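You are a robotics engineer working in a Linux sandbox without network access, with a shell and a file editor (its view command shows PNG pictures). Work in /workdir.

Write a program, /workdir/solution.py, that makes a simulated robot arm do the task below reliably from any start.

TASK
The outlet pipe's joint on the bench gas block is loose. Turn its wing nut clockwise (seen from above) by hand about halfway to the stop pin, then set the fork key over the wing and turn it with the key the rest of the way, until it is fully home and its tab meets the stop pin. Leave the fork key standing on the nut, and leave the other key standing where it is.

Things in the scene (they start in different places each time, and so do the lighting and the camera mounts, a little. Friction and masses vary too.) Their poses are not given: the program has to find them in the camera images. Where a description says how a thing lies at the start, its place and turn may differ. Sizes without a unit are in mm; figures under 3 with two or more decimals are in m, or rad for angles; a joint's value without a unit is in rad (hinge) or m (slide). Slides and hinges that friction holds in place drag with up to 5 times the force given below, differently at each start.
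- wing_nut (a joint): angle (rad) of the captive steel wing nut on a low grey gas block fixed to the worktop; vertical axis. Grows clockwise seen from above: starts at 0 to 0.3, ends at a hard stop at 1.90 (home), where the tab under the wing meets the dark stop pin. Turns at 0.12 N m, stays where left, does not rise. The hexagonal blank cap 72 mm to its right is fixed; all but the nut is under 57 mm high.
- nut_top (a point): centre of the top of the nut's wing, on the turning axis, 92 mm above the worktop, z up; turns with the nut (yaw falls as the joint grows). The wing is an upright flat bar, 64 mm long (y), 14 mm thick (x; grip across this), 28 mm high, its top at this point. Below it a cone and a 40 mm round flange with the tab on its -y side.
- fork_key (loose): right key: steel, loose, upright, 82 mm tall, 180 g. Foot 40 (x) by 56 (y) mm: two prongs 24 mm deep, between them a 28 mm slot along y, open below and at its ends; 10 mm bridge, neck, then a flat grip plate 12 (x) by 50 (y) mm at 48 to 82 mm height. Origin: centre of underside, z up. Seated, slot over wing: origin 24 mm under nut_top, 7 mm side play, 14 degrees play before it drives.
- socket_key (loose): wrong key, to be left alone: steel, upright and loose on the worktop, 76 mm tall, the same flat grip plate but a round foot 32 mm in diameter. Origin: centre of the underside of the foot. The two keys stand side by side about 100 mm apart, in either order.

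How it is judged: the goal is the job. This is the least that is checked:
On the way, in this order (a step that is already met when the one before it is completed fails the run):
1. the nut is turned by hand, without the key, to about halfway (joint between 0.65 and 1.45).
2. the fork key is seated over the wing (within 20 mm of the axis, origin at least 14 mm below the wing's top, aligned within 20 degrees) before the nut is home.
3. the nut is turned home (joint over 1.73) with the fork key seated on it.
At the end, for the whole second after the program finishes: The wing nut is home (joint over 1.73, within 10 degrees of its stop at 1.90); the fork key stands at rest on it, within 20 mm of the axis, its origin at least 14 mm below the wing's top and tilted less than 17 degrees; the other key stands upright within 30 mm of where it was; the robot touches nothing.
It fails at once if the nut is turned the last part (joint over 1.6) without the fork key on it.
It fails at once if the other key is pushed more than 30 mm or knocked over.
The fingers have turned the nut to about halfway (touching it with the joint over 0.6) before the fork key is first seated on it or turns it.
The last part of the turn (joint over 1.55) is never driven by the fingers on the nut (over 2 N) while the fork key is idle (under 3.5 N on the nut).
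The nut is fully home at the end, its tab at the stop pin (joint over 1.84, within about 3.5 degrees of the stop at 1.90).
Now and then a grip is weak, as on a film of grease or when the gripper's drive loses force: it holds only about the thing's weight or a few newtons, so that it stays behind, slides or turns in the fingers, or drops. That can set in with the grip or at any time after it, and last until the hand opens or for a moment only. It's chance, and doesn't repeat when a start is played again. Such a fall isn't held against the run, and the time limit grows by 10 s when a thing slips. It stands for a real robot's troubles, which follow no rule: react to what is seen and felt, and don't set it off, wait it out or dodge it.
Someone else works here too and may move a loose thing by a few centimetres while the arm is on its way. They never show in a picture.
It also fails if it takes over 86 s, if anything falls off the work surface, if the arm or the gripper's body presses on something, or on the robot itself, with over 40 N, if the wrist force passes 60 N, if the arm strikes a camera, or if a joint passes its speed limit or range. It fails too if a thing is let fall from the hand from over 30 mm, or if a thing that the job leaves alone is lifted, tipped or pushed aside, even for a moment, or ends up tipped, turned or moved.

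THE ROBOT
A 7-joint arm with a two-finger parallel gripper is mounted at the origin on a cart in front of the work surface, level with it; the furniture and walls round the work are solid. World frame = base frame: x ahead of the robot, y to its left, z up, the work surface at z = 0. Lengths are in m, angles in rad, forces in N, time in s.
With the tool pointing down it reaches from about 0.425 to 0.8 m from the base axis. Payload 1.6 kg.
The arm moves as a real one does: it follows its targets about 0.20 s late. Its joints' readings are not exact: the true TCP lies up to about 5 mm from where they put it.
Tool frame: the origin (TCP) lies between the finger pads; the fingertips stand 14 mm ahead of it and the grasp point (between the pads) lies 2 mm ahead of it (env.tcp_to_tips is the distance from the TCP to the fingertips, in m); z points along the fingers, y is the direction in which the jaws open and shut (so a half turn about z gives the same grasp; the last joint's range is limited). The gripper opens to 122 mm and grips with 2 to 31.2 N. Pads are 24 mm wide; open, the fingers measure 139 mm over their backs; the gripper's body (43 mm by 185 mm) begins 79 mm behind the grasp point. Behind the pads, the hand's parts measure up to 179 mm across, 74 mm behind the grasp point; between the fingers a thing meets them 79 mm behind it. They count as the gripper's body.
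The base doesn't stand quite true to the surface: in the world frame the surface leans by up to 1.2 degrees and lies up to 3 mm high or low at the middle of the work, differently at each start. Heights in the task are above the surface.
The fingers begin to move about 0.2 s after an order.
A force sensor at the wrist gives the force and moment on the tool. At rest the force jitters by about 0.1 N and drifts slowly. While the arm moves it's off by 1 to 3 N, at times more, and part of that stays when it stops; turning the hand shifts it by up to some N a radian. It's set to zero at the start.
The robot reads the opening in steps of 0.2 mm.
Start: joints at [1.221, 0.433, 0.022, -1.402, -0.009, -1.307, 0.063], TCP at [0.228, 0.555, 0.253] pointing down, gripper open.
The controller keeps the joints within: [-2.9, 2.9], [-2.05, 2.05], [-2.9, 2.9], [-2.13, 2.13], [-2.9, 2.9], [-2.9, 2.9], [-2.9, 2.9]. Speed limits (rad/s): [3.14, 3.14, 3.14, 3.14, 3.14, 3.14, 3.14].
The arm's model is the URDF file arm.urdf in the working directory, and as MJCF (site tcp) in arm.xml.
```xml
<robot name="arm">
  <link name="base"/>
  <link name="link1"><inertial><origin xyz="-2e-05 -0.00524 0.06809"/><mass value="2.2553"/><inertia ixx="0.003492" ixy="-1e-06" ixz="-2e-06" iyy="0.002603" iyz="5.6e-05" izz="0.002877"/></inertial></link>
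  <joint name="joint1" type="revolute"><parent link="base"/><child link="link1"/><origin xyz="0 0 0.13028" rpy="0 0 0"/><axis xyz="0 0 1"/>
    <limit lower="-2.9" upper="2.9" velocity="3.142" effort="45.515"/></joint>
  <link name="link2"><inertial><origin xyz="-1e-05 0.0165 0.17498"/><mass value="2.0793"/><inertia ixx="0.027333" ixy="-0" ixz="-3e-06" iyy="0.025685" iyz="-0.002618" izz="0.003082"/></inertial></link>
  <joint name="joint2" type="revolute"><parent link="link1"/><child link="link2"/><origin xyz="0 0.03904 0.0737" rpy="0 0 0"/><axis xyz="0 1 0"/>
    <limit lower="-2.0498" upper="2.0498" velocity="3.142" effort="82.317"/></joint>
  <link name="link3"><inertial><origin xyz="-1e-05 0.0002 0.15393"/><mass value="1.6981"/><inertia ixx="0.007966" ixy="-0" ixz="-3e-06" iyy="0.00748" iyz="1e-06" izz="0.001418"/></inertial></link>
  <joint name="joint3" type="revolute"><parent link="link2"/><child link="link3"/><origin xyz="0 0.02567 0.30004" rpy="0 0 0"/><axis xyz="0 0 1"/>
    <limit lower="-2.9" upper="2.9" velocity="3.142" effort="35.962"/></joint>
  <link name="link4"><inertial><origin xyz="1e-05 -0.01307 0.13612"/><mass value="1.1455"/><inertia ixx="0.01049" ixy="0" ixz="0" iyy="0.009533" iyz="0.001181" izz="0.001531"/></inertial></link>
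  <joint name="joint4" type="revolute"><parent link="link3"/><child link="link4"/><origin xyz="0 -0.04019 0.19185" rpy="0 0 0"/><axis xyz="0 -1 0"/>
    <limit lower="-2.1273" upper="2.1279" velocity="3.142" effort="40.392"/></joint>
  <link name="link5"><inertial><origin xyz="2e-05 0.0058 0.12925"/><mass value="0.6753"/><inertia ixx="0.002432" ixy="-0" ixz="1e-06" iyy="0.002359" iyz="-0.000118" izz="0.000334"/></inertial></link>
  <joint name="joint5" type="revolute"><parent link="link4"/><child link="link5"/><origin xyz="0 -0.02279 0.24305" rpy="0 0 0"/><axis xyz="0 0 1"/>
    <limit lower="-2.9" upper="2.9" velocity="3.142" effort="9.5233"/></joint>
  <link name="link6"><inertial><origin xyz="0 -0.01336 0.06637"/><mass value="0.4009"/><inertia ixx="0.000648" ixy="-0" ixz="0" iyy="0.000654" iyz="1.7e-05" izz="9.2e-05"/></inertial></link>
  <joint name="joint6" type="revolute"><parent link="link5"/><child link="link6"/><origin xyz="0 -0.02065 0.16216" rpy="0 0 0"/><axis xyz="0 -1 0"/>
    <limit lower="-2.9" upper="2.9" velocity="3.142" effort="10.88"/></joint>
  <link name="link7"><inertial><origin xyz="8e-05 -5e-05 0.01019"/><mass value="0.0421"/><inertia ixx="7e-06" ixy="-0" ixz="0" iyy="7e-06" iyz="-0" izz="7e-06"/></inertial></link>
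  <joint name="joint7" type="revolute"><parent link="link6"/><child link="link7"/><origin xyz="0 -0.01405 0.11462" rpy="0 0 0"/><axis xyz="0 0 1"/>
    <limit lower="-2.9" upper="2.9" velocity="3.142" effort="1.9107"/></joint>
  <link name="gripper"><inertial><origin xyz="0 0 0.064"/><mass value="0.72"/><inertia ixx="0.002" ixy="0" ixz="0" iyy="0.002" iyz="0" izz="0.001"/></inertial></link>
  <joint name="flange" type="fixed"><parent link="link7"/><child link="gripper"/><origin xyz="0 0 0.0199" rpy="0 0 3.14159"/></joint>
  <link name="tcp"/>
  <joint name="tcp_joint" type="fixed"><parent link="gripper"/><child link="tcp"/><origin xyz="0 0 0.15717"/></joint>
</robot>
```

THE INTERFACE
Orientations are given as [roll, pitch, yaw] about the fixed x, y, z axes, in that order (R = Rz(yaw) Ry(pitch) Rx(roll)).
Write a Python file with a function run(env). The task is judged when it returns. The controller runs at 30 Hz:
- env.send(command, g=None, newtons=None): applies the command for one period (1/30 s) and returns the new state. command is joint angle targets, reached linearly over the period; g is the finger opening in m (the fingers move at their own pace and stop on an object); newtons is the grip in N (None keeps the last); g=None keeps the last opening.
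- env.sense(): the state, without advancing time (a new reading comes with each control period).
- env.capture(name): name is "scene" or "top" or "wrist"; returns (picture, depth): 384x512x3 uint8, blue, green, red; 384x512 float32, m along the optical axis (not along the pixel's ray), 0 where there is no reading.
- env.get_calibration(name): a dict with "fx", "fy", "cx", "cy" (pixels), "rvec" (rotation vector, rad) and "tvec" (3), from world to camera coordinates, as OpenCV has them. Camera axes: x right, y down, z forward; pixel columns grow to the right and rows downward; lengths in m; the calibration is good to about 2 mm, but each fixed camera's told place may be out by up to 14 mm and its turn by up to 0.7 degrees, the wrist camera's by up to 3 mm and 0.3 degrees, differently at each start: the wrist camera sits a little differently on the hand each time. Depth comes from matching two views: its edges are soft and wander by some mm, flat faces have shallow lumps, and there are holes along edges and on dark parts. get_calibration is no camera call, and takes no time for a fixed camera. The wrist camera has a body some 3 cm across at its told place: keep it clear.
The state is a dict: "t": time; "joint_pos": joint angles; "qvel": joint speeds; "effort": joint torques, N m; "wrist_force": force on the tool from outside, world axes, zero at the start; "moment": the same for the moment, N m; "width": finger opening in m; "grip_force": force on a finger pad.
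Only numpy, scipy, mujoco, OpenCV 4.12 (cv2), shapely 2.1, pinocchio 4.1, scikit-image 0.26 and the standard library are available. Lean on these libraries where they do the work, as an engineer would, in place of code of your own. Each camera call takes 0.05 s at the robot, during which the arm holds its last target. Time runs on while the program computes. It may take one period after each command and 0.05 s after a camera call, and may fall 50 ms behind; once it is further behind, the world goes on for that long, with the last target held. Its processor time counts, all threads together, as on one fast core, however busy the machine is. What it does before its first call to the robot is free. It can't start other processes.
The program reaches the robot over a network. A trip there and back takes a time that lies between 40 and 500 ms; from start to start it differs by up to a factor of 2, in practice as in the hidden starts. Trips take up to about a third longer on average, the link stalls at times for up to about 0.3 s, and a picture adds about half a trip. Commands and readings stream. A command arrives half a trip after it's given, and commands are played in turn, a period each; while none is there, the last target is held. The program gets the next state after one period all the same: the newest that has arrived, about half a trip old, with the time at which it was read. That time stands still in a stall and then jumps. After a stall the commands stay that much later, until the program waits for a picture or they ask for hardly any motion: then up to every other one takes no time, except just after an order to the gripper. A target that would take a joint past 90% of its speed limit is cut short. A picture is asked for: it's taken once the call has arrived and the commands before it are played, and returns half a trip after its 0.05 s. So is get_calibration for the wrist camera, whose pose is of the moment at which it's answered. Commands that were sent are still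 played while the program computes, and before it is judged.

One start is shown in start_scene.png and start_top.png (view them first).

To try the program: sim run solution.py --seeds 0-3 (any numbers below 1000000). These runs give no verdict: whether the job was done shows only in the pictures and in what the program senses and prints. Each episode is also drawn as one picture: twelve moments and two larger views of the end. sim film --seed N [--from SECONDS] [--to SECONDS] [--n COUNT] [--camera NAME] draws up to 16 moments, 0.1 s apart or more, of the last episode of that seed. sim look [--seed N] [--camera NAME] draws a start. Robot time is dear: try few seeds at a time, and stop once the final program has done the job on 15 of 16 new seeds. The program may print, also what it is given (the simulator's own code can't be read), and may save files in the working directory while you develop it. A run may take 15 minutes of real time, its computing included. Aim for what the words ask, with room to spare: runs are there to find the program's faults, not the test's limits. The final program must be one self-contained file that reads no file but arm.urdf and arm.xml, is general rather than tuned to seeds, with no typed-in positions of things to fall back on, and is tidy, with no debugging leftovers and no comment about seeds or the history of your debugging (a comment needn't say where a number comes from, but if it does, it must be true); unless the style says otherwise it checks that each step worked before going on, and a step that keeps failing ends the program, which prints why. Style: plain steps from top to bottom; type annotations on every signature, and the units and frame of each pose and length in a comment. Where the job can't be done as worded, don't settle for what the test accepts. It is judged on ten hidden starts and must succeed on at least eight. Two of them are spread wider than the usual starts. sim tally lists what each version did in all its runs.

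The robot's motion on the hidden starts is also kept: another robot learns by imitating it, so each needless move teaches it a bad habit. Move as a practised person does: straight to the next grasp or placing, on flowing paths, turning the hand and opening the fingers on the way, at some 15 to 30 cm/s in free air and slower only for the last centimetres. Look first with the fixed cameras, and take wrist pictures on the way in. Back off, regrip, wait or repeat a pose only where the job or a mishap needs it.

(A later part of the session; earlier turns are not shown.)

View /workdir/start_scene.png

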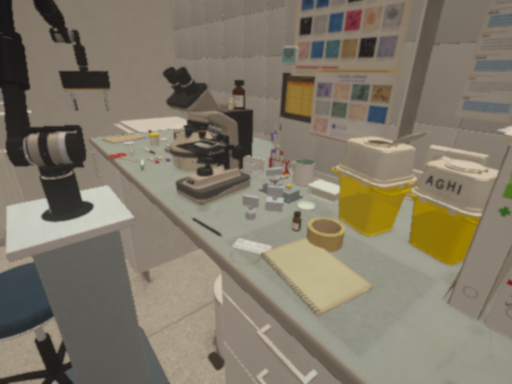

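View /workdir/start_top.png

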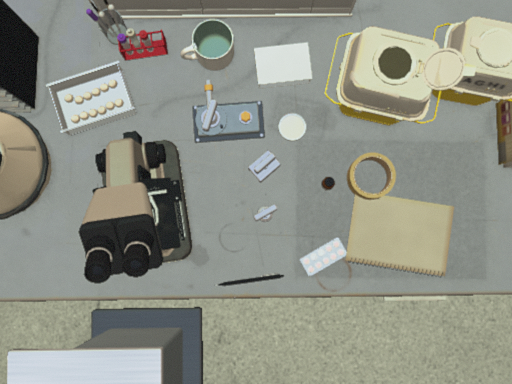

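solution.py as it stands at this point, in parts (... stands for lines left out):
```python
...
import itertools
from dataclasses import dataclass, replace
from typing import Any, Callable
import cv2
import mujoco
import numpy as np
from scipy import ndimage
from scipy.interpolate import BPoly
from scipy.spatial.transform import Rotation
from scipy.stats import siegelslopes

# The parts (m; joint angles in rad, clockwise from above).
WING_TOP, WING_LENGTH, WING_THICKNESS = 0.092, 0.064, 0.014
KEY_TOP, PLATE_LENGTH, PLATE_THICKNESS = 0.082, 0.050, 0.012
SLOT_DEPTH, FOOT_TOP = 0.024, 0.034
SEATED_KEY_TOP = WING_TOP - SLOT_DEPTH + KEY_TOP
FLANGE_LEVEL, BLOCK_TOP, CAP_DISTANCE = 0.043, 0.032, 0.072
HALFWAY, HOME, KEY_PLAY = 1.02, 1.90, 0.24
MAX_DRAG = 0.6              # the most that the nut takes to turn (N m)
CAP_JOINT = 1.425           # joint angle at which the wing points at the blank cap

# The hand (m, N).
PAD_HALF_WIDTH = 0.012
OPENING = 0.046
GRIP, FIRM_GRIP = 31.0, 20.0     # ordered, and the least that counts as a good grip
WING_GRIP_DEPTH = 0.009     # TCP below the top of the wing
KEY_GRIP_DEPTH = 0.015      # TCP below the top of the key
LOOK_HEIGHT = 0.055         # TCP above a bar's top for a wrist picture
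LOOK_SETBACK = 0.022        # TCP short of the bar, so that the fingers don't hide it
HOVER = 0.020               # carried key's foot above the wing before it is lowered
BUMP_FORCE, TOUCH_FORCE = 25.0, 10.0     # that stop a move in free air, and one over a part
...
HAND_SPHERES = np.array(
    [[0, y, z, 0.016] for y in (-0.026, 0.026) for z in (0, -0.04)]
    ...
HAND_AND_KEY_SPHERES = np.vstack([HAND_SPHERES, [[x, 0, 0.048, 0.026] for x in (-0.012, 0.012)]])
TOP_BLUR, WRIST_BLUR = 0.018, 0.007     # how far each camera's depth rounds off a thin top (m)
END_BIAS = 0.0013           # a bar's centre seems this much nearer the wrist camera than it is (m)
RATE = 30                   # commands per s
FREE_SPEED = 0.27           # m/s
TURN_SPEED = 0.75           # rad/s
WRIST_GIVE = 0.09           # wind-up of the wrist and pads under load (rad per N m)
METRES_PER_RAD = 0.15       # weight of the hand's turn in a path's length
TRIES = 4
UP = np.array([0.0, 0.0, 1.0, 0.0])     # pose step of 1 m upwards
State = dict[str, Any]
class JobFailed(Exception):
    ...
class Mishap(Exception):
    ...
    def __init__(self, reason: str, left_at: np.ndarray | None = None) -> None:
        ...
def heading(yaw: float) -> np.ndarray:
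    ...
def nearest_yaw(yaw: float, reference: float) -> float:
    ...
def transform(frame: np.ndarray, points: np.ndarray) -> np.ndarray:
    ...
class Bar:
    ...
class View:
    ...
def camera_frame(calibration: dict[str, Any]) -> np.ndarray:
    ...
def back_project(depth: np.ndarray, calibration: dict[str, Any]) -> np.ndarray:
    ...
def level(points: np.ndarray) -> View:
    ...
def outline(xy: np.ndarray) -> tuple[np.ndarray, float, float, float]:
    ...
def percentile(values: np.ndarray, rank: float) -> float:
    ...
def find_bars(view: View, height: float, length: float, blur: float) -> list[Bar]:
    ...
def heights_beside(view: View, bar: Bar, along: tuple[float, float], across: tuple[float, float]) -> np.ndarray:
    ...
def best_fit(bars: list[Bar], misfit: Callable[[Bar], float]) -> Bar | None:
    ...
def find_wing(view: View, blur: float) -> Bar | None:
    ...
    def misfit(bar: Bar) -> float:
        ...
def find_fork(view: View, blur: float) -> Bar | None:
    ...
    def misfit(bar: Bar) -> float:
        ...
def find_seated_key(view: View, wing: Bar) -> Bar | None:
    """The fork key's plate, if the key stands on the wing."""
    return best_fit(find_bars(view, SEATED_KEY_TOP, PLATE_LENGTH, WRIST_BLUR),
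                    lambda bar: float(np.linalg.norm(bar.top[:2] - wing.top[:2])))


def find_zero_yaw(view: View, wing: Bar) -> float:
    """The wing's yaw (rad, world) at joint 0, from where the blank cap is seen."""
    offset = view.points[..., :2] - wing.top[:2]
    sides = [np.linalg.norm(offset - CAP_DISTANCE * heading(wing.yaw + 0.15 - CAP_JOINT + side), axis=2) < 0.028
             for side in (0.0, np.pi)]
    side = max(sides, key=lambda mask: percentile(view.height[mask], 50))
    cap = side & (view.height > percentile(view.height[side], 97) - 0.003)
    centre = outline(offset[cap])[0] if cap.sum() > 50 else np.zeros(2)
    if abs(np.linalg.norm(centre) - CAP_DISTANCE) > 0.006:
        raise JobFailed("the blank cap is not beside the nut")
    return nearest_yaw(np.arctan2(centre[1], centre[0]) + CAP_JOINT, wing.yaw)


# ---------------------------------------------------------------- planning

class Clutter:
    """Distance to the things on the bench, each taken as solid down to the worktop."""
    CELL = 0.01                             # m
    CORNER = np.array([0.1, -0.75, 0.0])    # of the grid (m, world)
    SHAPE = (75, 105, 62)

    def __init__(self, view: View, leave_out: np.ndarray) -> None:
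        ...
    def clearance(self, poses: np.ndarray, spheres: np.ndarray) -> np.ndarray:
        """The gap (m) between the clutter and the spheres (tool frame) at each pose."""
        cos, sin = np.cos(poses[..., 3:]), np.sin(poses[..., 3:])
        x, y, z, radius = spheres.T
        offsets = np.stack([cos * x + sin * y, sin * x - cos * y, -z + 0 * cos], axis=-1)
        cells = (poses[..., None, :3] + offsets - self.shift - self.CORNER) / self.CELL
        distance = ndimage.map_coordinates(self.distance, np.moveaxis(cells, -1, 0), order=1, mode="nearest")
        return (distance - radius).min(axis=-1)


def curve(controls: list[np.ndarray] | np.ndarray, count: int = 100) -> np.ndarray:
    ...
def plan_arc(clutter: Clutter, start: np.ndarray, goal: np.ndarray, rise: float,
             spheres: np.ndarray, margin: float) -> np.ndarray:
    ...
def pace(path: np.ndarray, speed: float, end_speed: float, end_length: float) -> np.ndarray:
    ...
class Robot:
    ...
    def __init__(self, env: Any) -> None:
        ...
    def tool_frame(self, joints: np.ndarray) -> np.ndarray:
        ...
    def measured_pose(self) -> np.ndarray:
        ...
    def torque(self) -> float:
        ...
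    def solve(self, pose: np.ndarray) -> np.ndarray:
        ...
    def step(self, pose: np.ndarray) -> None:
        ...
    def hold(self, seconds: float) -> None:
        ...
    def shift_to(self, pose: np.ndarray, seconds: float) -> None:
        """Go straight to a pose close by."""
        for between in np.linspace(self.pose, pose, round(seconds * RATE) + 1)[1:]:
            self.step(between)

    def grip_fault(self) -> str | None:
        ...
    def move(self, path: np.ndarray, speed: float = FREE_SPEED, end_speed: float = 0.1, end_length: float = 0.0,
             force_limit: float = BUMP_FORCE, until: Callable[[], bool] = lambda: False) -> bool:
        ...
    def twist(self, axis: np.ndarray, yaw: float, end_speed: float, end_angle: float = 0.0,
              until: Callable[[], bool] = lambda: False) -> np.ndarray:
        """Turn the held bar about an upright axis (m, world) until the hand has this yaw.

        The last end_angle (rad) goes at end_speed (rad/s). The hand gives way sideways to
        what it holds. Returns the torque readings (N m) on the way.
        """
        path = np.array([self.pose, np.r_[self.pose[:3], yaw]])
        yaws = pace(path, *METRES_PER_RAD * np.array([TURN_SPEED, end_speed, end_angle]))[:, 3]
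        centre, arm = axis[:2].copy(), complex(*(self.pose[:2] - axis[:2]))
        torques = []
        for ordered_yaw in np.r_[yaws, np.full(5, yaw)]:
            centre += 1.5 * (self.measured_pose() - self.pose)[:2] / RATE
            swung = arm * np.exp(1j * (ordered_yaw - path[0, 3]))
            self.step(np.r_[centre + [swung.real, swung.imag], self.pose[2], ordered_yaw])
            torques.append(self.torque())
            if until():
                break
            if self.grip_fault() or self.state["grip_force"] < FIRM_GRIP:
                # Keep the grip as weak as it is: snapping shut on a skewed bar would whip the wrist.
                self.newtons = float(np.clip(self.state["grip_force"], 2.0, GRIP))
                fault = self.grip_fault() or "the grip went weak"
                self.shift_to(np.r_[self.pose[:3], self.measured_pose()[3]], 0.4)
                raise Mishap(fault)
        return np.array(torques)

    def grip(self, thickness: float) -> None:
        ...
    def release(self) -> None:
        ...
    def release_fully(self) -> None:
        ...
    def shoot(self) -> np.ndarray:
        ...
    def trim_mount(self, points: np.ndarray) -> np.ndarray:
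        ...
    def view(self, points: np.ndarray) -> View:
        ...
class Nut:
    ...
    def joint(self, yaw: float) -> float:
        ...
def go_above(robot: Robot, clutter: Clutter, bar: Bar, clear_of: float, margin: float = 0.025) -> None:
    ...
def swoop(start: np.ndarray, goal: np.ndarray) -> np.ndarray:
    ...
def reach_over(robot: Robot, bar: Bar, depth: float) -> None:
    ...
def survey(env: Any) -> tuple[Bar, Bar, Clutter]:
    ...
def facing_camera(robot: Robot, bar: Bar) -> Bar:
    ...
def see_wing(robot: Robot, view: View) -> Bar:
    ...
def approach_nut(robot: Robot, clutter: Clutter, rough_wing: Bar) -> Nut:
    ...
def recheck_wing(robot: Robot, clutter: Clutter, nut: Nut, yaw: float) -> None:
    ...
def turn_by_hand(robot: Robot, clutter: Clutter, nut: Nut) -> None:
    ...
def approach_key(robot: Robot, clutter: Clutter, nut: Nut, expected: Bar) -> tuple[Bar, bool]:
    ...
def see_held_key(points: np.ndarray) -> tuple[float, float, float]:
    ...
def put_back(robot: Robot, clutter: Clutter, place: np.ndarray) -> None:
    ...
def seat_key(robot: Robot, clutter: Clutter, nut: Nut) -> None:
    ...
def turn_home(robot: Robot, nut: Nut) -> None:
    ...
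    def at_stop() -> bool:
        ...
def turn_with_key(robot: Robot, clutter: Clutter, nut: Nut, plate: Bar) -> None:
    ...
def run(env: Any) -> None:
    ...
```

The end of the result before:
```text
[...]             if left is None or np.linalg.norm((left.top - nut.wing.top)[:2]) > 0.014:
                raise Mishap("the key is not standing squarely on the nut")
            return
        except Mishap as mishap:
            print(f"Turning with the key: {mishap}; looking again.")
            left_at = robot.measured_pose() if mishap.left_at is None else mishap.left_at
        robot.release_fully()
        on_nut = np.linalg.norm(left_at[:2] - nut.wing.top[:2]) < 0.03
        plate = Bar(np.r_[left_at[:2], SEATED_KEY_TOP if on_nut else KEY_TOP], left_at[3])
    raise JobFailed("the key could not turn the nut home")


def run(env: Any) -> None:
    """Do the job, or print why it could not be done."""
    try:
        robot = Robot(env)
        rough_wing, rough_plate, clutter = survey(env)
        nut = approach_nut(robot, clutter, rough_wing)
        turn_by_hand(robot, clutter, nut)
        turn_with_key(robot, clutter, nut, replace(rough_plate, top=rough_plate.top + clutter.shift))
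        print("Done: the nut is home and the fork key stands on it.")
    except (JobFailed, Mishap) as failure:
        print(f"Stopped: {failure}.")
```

```bash
cd /workdir; python - <<'E'
s=open('solution.py').read()
def rep(a,b):
    global s
    assert s.count(a)==1,a
    s=s.replace(a,b)
rep("np.stack([cos * x + sin * y, sin * x - cos * y, -z + 0 * cos], axis=-1)","np.stack(np.broadcast_arrays(cos * x + sin * y, sin * x - cos * y, -z), axis=-1)")
rep("# The parts (m; joint angles in rad, clockwise from above).","# The parts: sizes and heights above the worktop in m; joint angles in rad, clockwise from above.")
rep("FLANGE_LEVEL, BLOCK_TOP, CAP_DISTANCE = 0.043, 0.032, 0.072\n","FLANGE_LEVEL, BLOCK_TOP = 0.043, 0.032  # typical heights close beside the wing, and further out\nCAP_DISTANCE = 0.072        # from the nut's axis to the blank cap\n")
rep("HALFWAY, HOME, KEY_PLAY = 1.02, 1.90, 0.24\n","HALFWAY, HOME = 1.02, 1.90\nKEY_PLAY = 0.24             # how far the seated key turns before it drives the wing\n")
rep('''if the key stands on the wing."""''','''if the key stands on the wing (wrist view)."""''')
rep('''what it holds. Returns the torque readings (N m) on the way.''','''what it holds. until() may end the turn early. Returns the torques (N m) felt on the way.''')
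rep('''        """Go straight to a pose close by."""''','''        """Go straight to a pose close by, in this time."""''')
rep("    SHAPE = (75, 105, 62)\n","    SHAPE = (75, 105, 62)                   # cells along x, y and z\n")
open('solution.py','w').write(s)
E
sed -n 272,345p solution.py; awk 'length>120' solution.py; sim run solution.py --seeds 19-26
```

```text
    crowding = np.maximum(0.0, 1 - clutter.clearance(paths[1:], spheres) / margin)
    best = np.argmin((steps * (1 + 15 * crowding ** 2)).sum(axis=0))
    return np.vstack([start, curve(options[best])])


def pace(path: np.ndarray, speed: float, end_speed: float, end_length: float) -> np.ndarray:
    """One pose per period along a path, easing in and out, slower over its end (m/s, m)."""
    steps = np.linalg.norm(np.diff(path, axis=0) * [1, 1, 1, METRES_PER_RAD], axis=1)
    along = np.r_[0.0, np.cumsum(steps)]
    marks = [0.0]
    while marks[-1] < along[-1]:
        to_slow_part = max(0.0, along[-1] - end_length - marks[-1])
        marks.append(marks[-1] + min(speed, np.sqrt(end_speed ** 2 + 0.8 * to_slow_part)) / RATE)
    poses = np.stack([np.interp(marks, along, column) for column in path.T], axis=1)
    window = np.hanning(13)
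    padded = np.pad(poses, ((5, 6), (0, 0)), mode="edge")
    return ndimage.convolve1d(padded, window / window.sum(), axis=0, mode="nearest")


# ---------------------------------------------------------------- the robot

class Robot:
    """The arm, its hand and its wrist camera."""

    def __init__(self, env: Any) -> None:
        self.env = env
        self.model = mujoco.MjModel.from_xml_path("arm.xml")
        self.data = mujoco.MjData(self.model)
        self.lens = env.get_calibration("wrist")
        self.state: State = env.sense()
        self.joints = np.array(self.state["joint_pos"])     # last ordered (rad)
        self.pose = self.measured_pose()                    # last ordered
        self.mount = np.linalg.inv(self.tool_frame(self.joints)) @ camera_frame(self.lens)  # camera to tool
        self.opening = float(self.state["width"])           # last ordered (m)
        self.newtons = GRIP                                 # last ordered (N)
        self.rest_torque = 0.0                              # read before the fingers last closed (N m)
        self.held: float | None = None                      # thickness of the bar in the fingers (m)

    def tool_frame(self, joints: np.ndarray) -> np.ndarray:
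        """4x4 transform from tool to world at these joint angles."""
        self.data.qpos[:] = joints
        mujoco.mj_kinematics(self.model, self.data)
        frame = np.eye(4)
        frame[:3, :3], frame[:3, 3] = self.data.site_xmat[0].reshape(3, 3), self.data.site_xpos[0]
        return frame

    def measured_pose(self) -> np.ndarray:
        """The pose at the newest joint reading, its yaw within half a turn of the arm's heading."""
        frame = self.tool_frame(self.state["joint_pos"])
        arm = self.state["joint_pos"][0]
        yaw = arm + (np.arctan2(frame[1, 0], frame[0, 0]) - arm + np.pi) % (2 * np.pi) - np.pi
        return np.r_[frame[:3, 3], yaw]

    def torque(self) -> float:
        """How hard the held part resists a clockwise turn (N m)."""
        return float(self.state["moment"][2]) - self.rest_torque

    def solve(self, pose: np.ndarray) -> np.ndarray:
        """Joint angles for a pose close to the last one; joint 3 stays, which keeps the elbow up."""
        joints, moving = self.joints.copy(), [0, 1, 3, 4, 5, 6]
        attitude = Rotation.from_euler("xyz", [np.pi, 0, pose[3]]).as_matrix()
        jacobian = np.zeros((6, 7))
        for _ in range(3):
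            frame = self.tool_frame(joints)
            mujoco.mj_comPos(self.model, self.data)
            mujoco.mj_jacSite(self.model, self.data, jacobian[:3], jacobian[3:], 0)
            error = np.r_[pose[:3] - frame[:3, 3], Rotation.from_matrix(attitude @ frame[:3, :3].T).as_rotvec()]
            joints[moving] += np.linalg.solve(jacobian[:, moving], error)
        if np.linalg.norm(error) > 0.001 or np.any(np.abs(joints) > self.model.jnt_range[:, 1] - 0.005):
            raise JobFailed(f"the pose {np.round(pose, 3)} is out of the arm's reach")
        return joints

    def step(self, pose: np.ndarray) -> None:
        """Order a pose for one period."""
seed 19: ran (25.67 s, 0.25 s of it while the program computed)
  peaks (forces smoothed over 0.04 s; joint_speed as a share of its limit): {'wrist_N': 3.56, 'joint_speed': 0.3}
  printed:
    Stop felt at joint 1.90 rad.
    Done: the nut is home and the fork key stands on it.
seed 20: ran (25.36 s, 0.07 s of it while the program computed)
  peaks (forces smoothed over 0.04 s; joint_speed as a share of its limit): {'wrist_N': 6.04, 'joint_speed': 0.28}; upsets: ['fork_key was moved 26 mm at 6.0 s']
  printed:
    Stop felt at joint 1.94 rad.
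    Done: the nut is home and the fork key stands on it.
seed 21: ran (24.86 s, 0.23 s of it while the program computed)
  peaks (forces smoothed over 0.04 s; joint_speed as a share of its limit): {'wrist_N': 7.57, 'joint_speed': 0.31}
  printed:
    Stop felt at joint 1.91 rad.
    Done: the nut is home and the fork key stands on it.
seed 22: ran (24.32 s, 0.25 s of it while the program computed)
  peaks (forces smoothed over 0.04 s; joint_speed as a share of its limit): {'wrist_N': 3.81, 'joint_speed': 0.28}
  printed:
    Stop felt at joint 1.91 rad.
    Done: the nut is home and the fork key stands on it.
seed 23: ran (25.95 s, 0.07 s of it while the program computed)
  peaks (forces smoothed over 0.04 s; joint_speed as a share of its limit): {'wrist_N': 6.46, 'joint_speed': 0.28}; upsets: ['fork_key was moved 27 mm at 5.3 s']
  printed:
    Stop felt at joint 1.91 rad.
    Done: the nut is home and the fork key stands on it.
seed 24: ran (24.93 s, 0.14 s of it while the program computed)
  peaks (forces smoothed over 0.04 s; joint_speed as a share of its limit): {'wrist_N': 3.73, 'joint_speed': 0.29}; upsets: ['fork_key was moved 35 mm at 5.5 s']
  printed:
    Stop felt at joint 1.91 rad.
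    Done: the nut is home and the fork key stands on it.
seed 25: ran (25.74 s, 0.08 s of it while the program computed)
  peaks (forces smoothed over 0.04 s; joint_speed as a share of its limit): {'wrist_N': 6.11, 'joint_speed': 0.3}
  printed:
    Stop felt at joint 1.90 rad.
    Done: the nut is home and the fork key stands on it.
seed 26: ran (25.22 s, 0.14 s of it while the program computed)
  peaks (forces smoothed over 0.04 s; joint_speed as a share of its limit): {'wrist_N': 4.82, 'joint_speed': 0.27}
  printed:
    Stop felt at joint 1.92 rad.
    Done: the nut is home and the fork key stands on it.
seed 19 drawn, picture: /workdir/pics/film_51_19.png
seed 20 drawn, picture: /workdir/pics/film_51_20.png
seed 21 drawn, picture: /workdir/pics/film_51_21.png
seed 22 drawn, picture: /workdir/pics/film_51_22.png
seed 23 drawn, picture: /workdir/pics/film_51_23.png
seed 24 drawn, picture: /workdir/pics/film_51_24.png
seed 25 drawn, picture: /workdir/pics/film_51_25.png
seed 26 drawn, picture: /workdir/pics/film_51_26.png
8 run
```

```bash
cd /workdir; sim run solution.py --seeds 27-34; python -c "
import cv2,glob,numpy as np
for name,rng in (('m.png',range(19,27)),('m2.png',range(27,35))):
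  o=[]
  for s in rng:
    f=sorted(glob.glob(f'pics/film_*_{s}.png'))[-1];i=cv2.imread(f)[675:]
    a=cv2.resize(i[140:330,210:400],(380,380),interpolation=cv2.INTER_CUBIC);b=cv2.resize(i[50:380,760:1090],(380,380));cv2.putText(a,str(s),(5,25),0,.8,(0,0,255),2);o.append(np.vstack([a,b]))
  cv2.imwrite(name,np.vstack([np.hstack(o[:4]),np.hstack(o[4:])]))
"
```

View /workdir/m.png

View /workdir/m2.png

```text
seed 27: ran (23.93 s, 0.1 s of it while the program computed)
  peaks (forces smoothed over 0.04 s; joint_speed as a share of its limit): {'wrist_N': 4.21, 'joint_speed': 0.35}; upsets: ['fork_key was moved 32 mm at 5.2 s']
  printed:
    Stop felt at joint 1.90 rad.
    Done: the nut is home and the fork key stands on it.
seed 28: ran (24.8 s, 0.07 s of it while the program computed)
  peaks (forces smoothed over 0.04 s; joint_speed as a share of its limit): {'wrist_N': 5.97, 'joint_speed': 0.35}
  printed:
    Stop felt at joint 1.91 rad.
    Done: the nut is home and the fork key stands on it.
seed 29: ran (23.96 s, 0.12 s of it while the program computed)
  peaks (forces smoothed over 0.04 s; joint_speed as a share of its limit): {'wrist_N': 5.11, 'joint_speed': 0.31}
  printed:
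    Stop felt at joint 1.90 rad.
    Done: the nut is home and the fork key stands on it.
seed 30: ran (25.48 s, 0.17 s of it while the program computed)
  peaks (forces smoothed over 0.04 s; joint_speed as a share of its limit): {'wrist_N': 6.7, 'joint_speed': 0.29}
  printed:
    Stop felt at joint 1.94 rad.
    Done: the nut is home and the fork key stands on it.
seed 31: ran (23.47 s, 0.12 s of it while the program computed)
  peaks (forces smoothed over 0.04 s; joint_speed as a share of its limit): {'wrist_N': 6.05, 'joint_speed': 0.32}; upsets: ['fork_key was moved 18 mm at 5.2 s']
  printed:
    Stop felt at joint 1.91 rad.
    Done: the nut is home and the fork key stands on it.
seed 32: ran (24.38 s, 0.17 s of it while the program computed)
  peaks (forces smoothed over 0.04 s; joint_speed as a share of its limit): {'wrist_N': 5.44, 'joint_speed': 0.3}
  printed:
    Stop felt at joint 1.90 rad.
    Done: the nut is home and the fork key stands on it.
seed 33: ran (26.47 s, 0.26 s of it while the program computed)
  peaks (forces smoothed over 0.04 s; joint_speed as a share of its limit): {'wrist_N': 4.22, 'joint_speed': 0.27}; upsets: ['fork_key was moved 18 mm at 8.1 s']
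  printed:
    Stop felt at joint 1.90 rad.
    Done: the nut is home and the fork key stands on it.
seed 34: ran (24.9 s, 0.29 s of it while the program computed)
  peaks (forces smoothed over 0.04 s; joint_speed as a share of its limit): {'wrist_N': 4.03, 'joint_speed': 0.27}
  printed:
    Stop felt at joint 1.90 rad.
    Done: the nut is home and the fork key stands on it.
seed 27 drawn, picture: /workdir/pics/film_59_27.png
seed 28 drawn, picture: /workdir/pics/film_59_28.png
seed 29 drawn, picture: /workdir/pics/film_59_29.png
seed 30 drawn, picture: /workdir/pics/film_59_30.png
seed 31 drawn, picture: /workdir/pics/film_59_31.png
seed 32 drawn, picture: /workdir/pics/film_59_32.png
seed 33 drawn, picture: /workdir/pics/film_59_33.png
seed 34 drawn, picture: /workdir/pics/film_59_34.png
8 run
```

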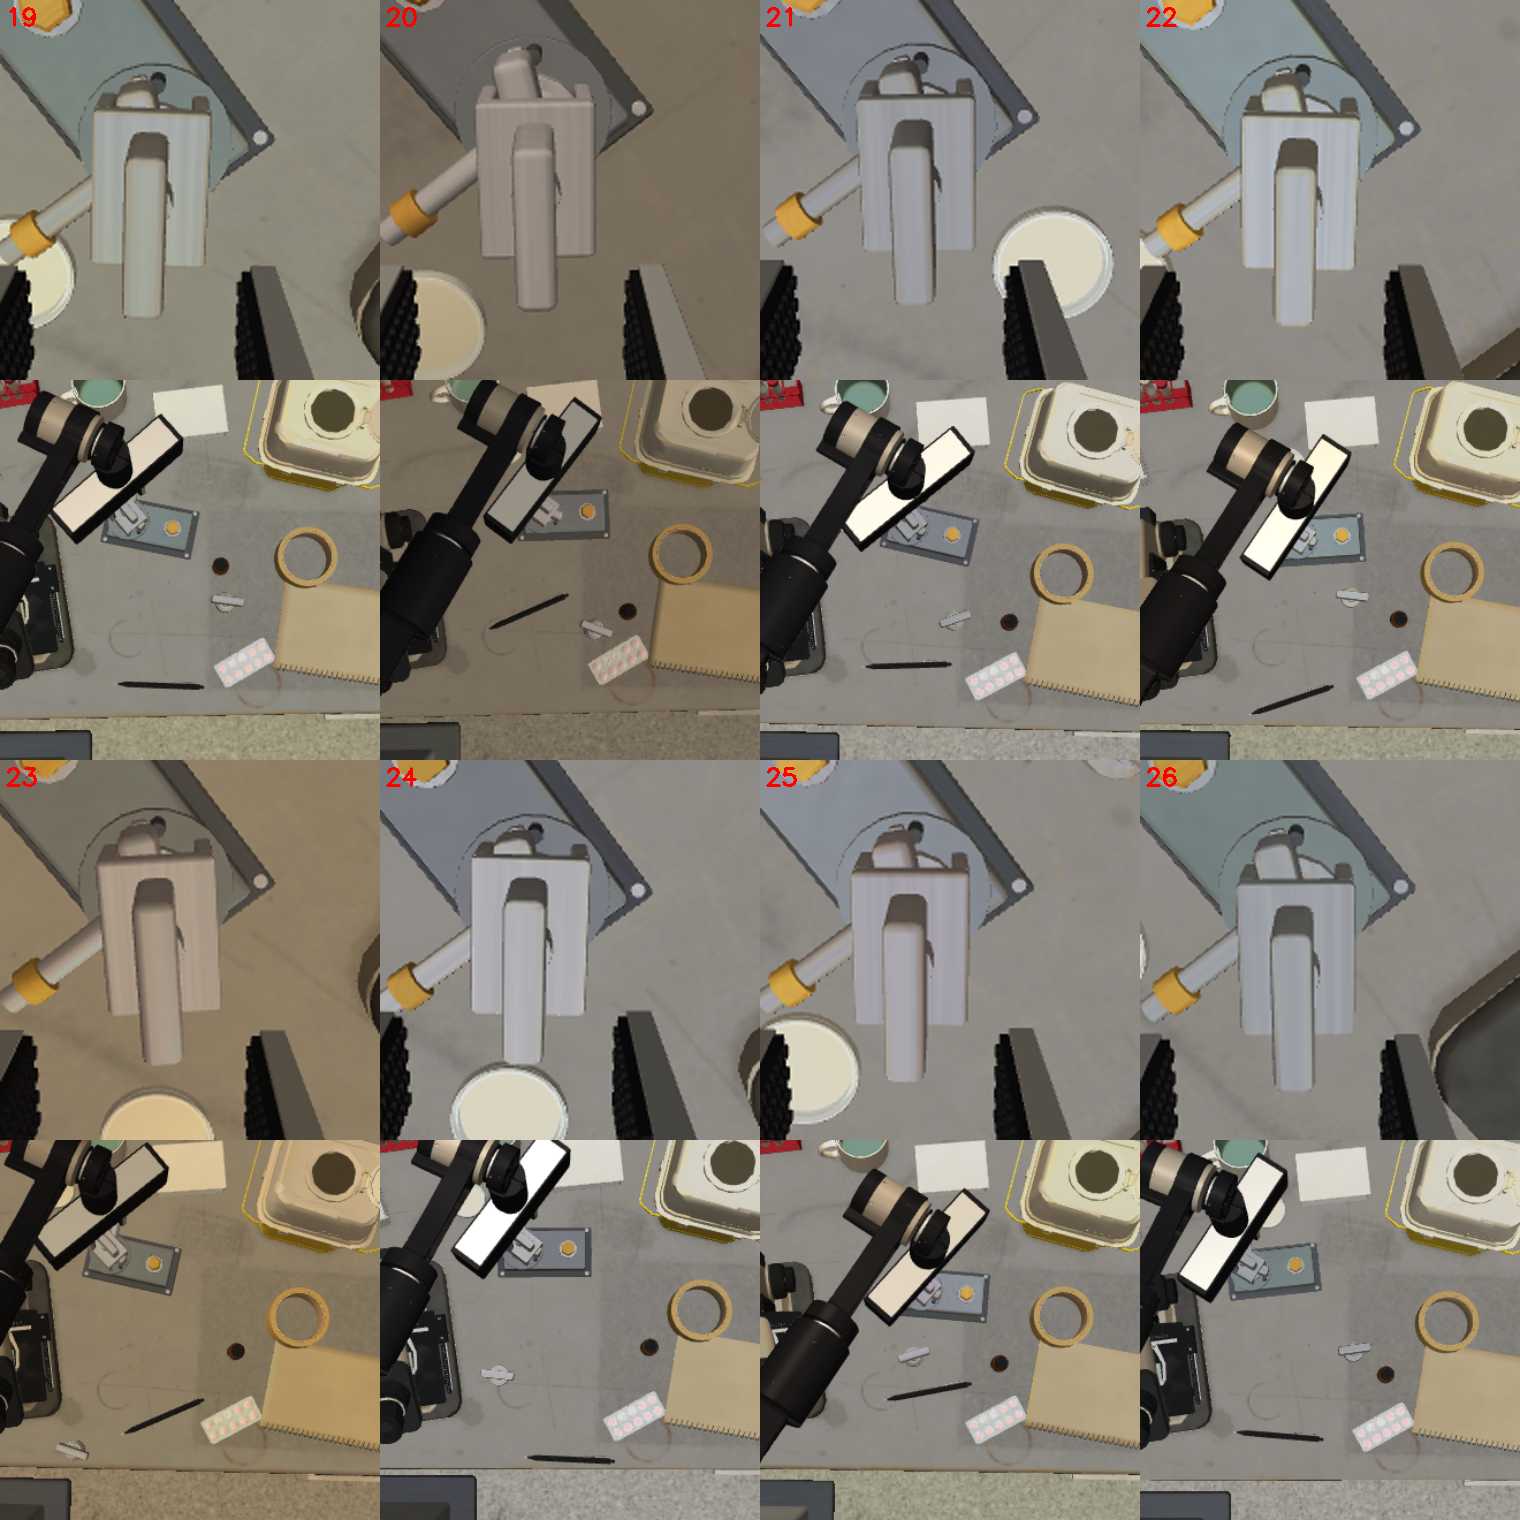

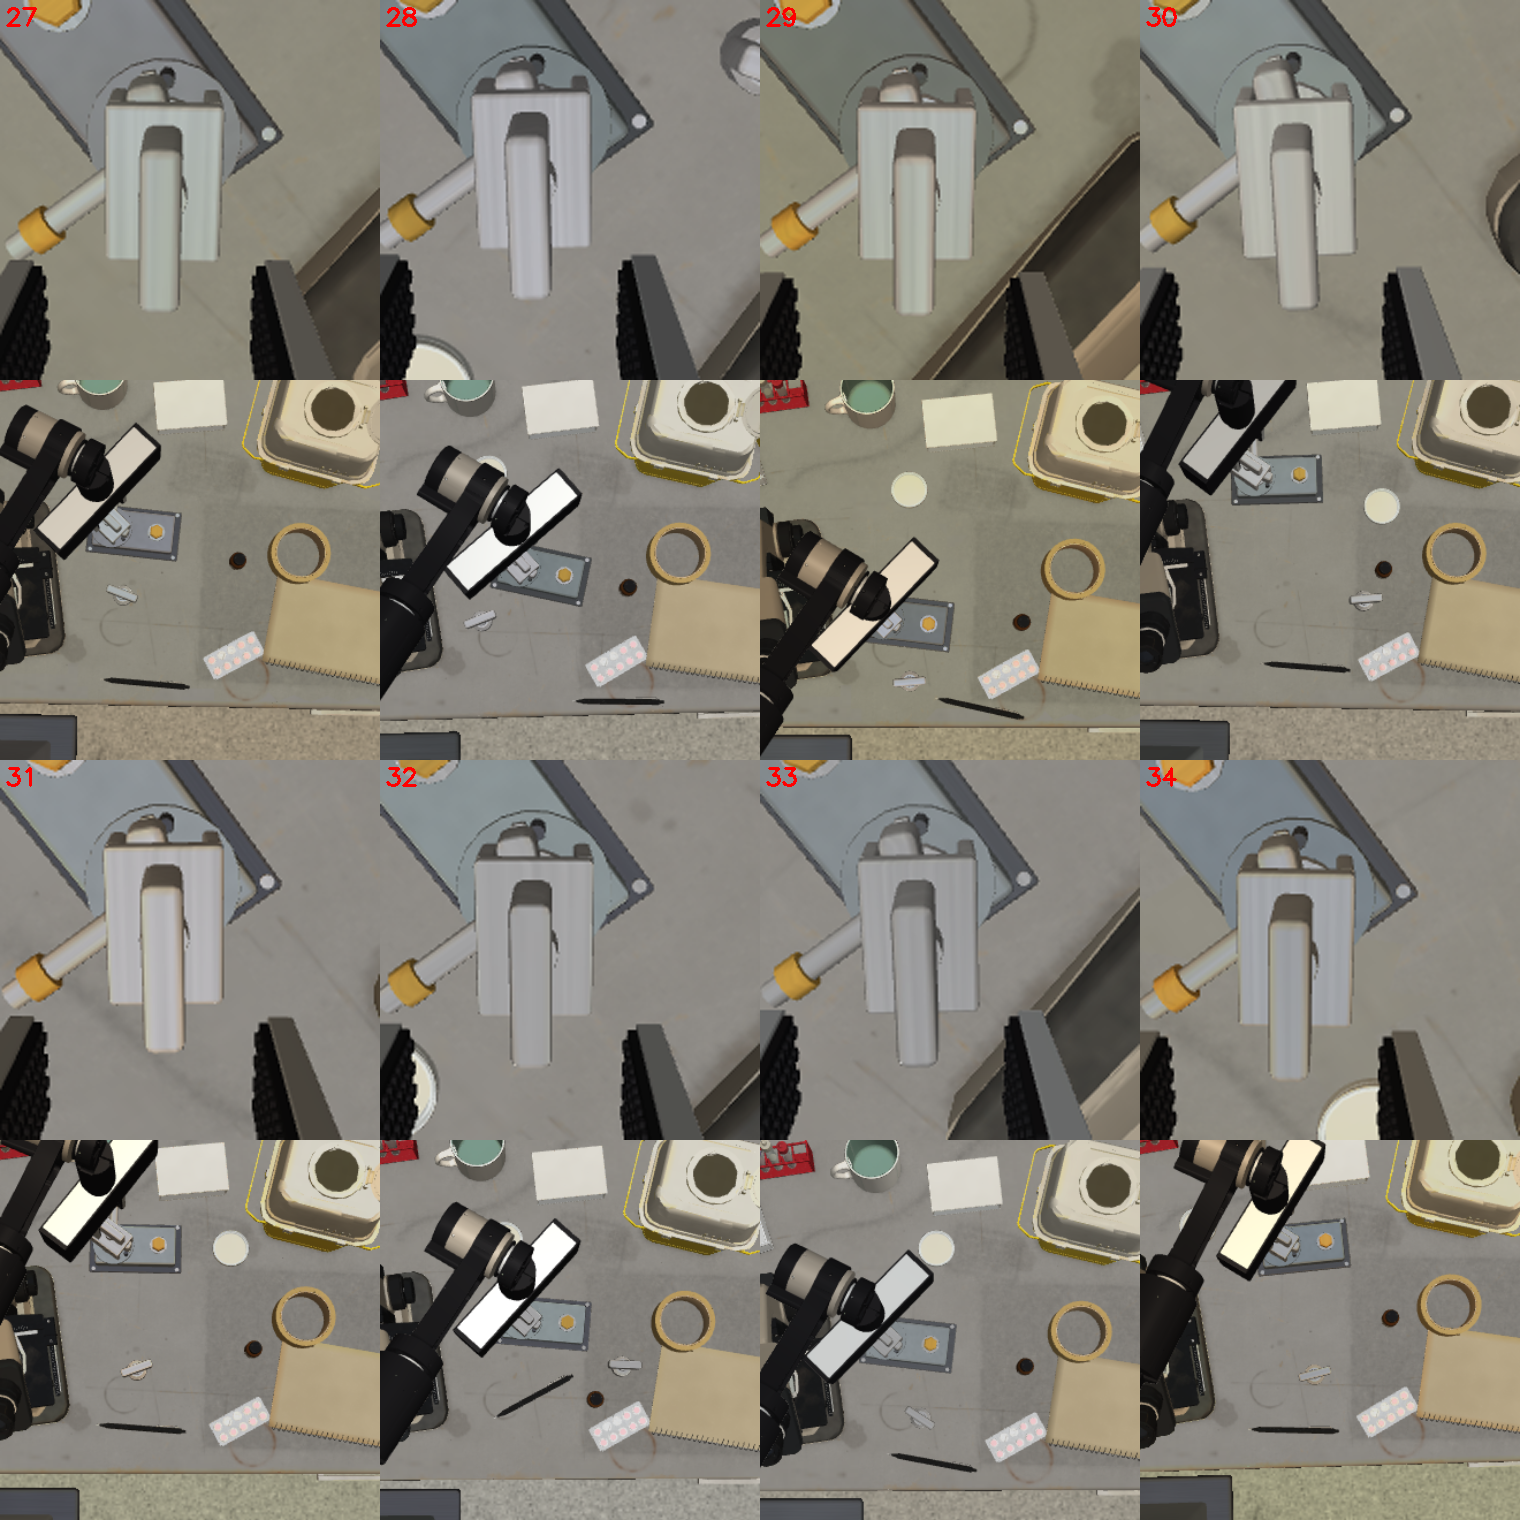

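```bash
cd /workdir; sim tally; rm -rf data keep __pycache__ a[1-4].py an.py dev.py e[12].py grab.py inj.py off[12].py p1.py rec.py looks.txt m.png m2.png m3.png; ls; python -c "import ast;ast.parse(open('solution.py').read())"
```

```text
version 1, grab.py: 8 runs, on seeds 0-7; peak wrist force 1 N, highest fall 0 mm, largest shift of a thing to be left alone 0 mm
version 2, e1.py: 2 runs, on seeds 1-2; peak wrist force 1 N, highest fall 0 mm, largest shift of a thing to be left alone 0 mm
version 3, e2.py: 1 runs, on seeds 1; peak wrist force 6 N, highest fall 0 mm, largest shift of a thing to be left alone 0 mm
version 4, rec.py: 11 runs, on seeds 1-10; peak wrist force 9 N, highest fall 0 mm, largest shift of a thing to be left alone 0 mm
version 5, rec.py: 8 runs, on seeds 11-18; peak wrist force 6 N, highest fall 0 mm, largest shift of a thing to be left alone 0 mm
version 6, inj.py: 8 runs, on seeds 11-18; peak wrist force 36 N, highest fall 44 mm, largest shift of a thing to be left alone 43 mm
version 7, inj.py: 5 runs, on seeds 11-14,18; peak wrist force 7 N, highest fall 13 mm, largest shift of a thing to be left alone 0 mm
version 8, solution.py as it stands: 16 runs, on seeds 19-34; peak wrist force 8 N, highest fall 0 mm, largest shift of a thing to be left alone 5 mm
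arm.urdf
arm.xml
pics
solution.py
start_scene.png
start_top.png
```

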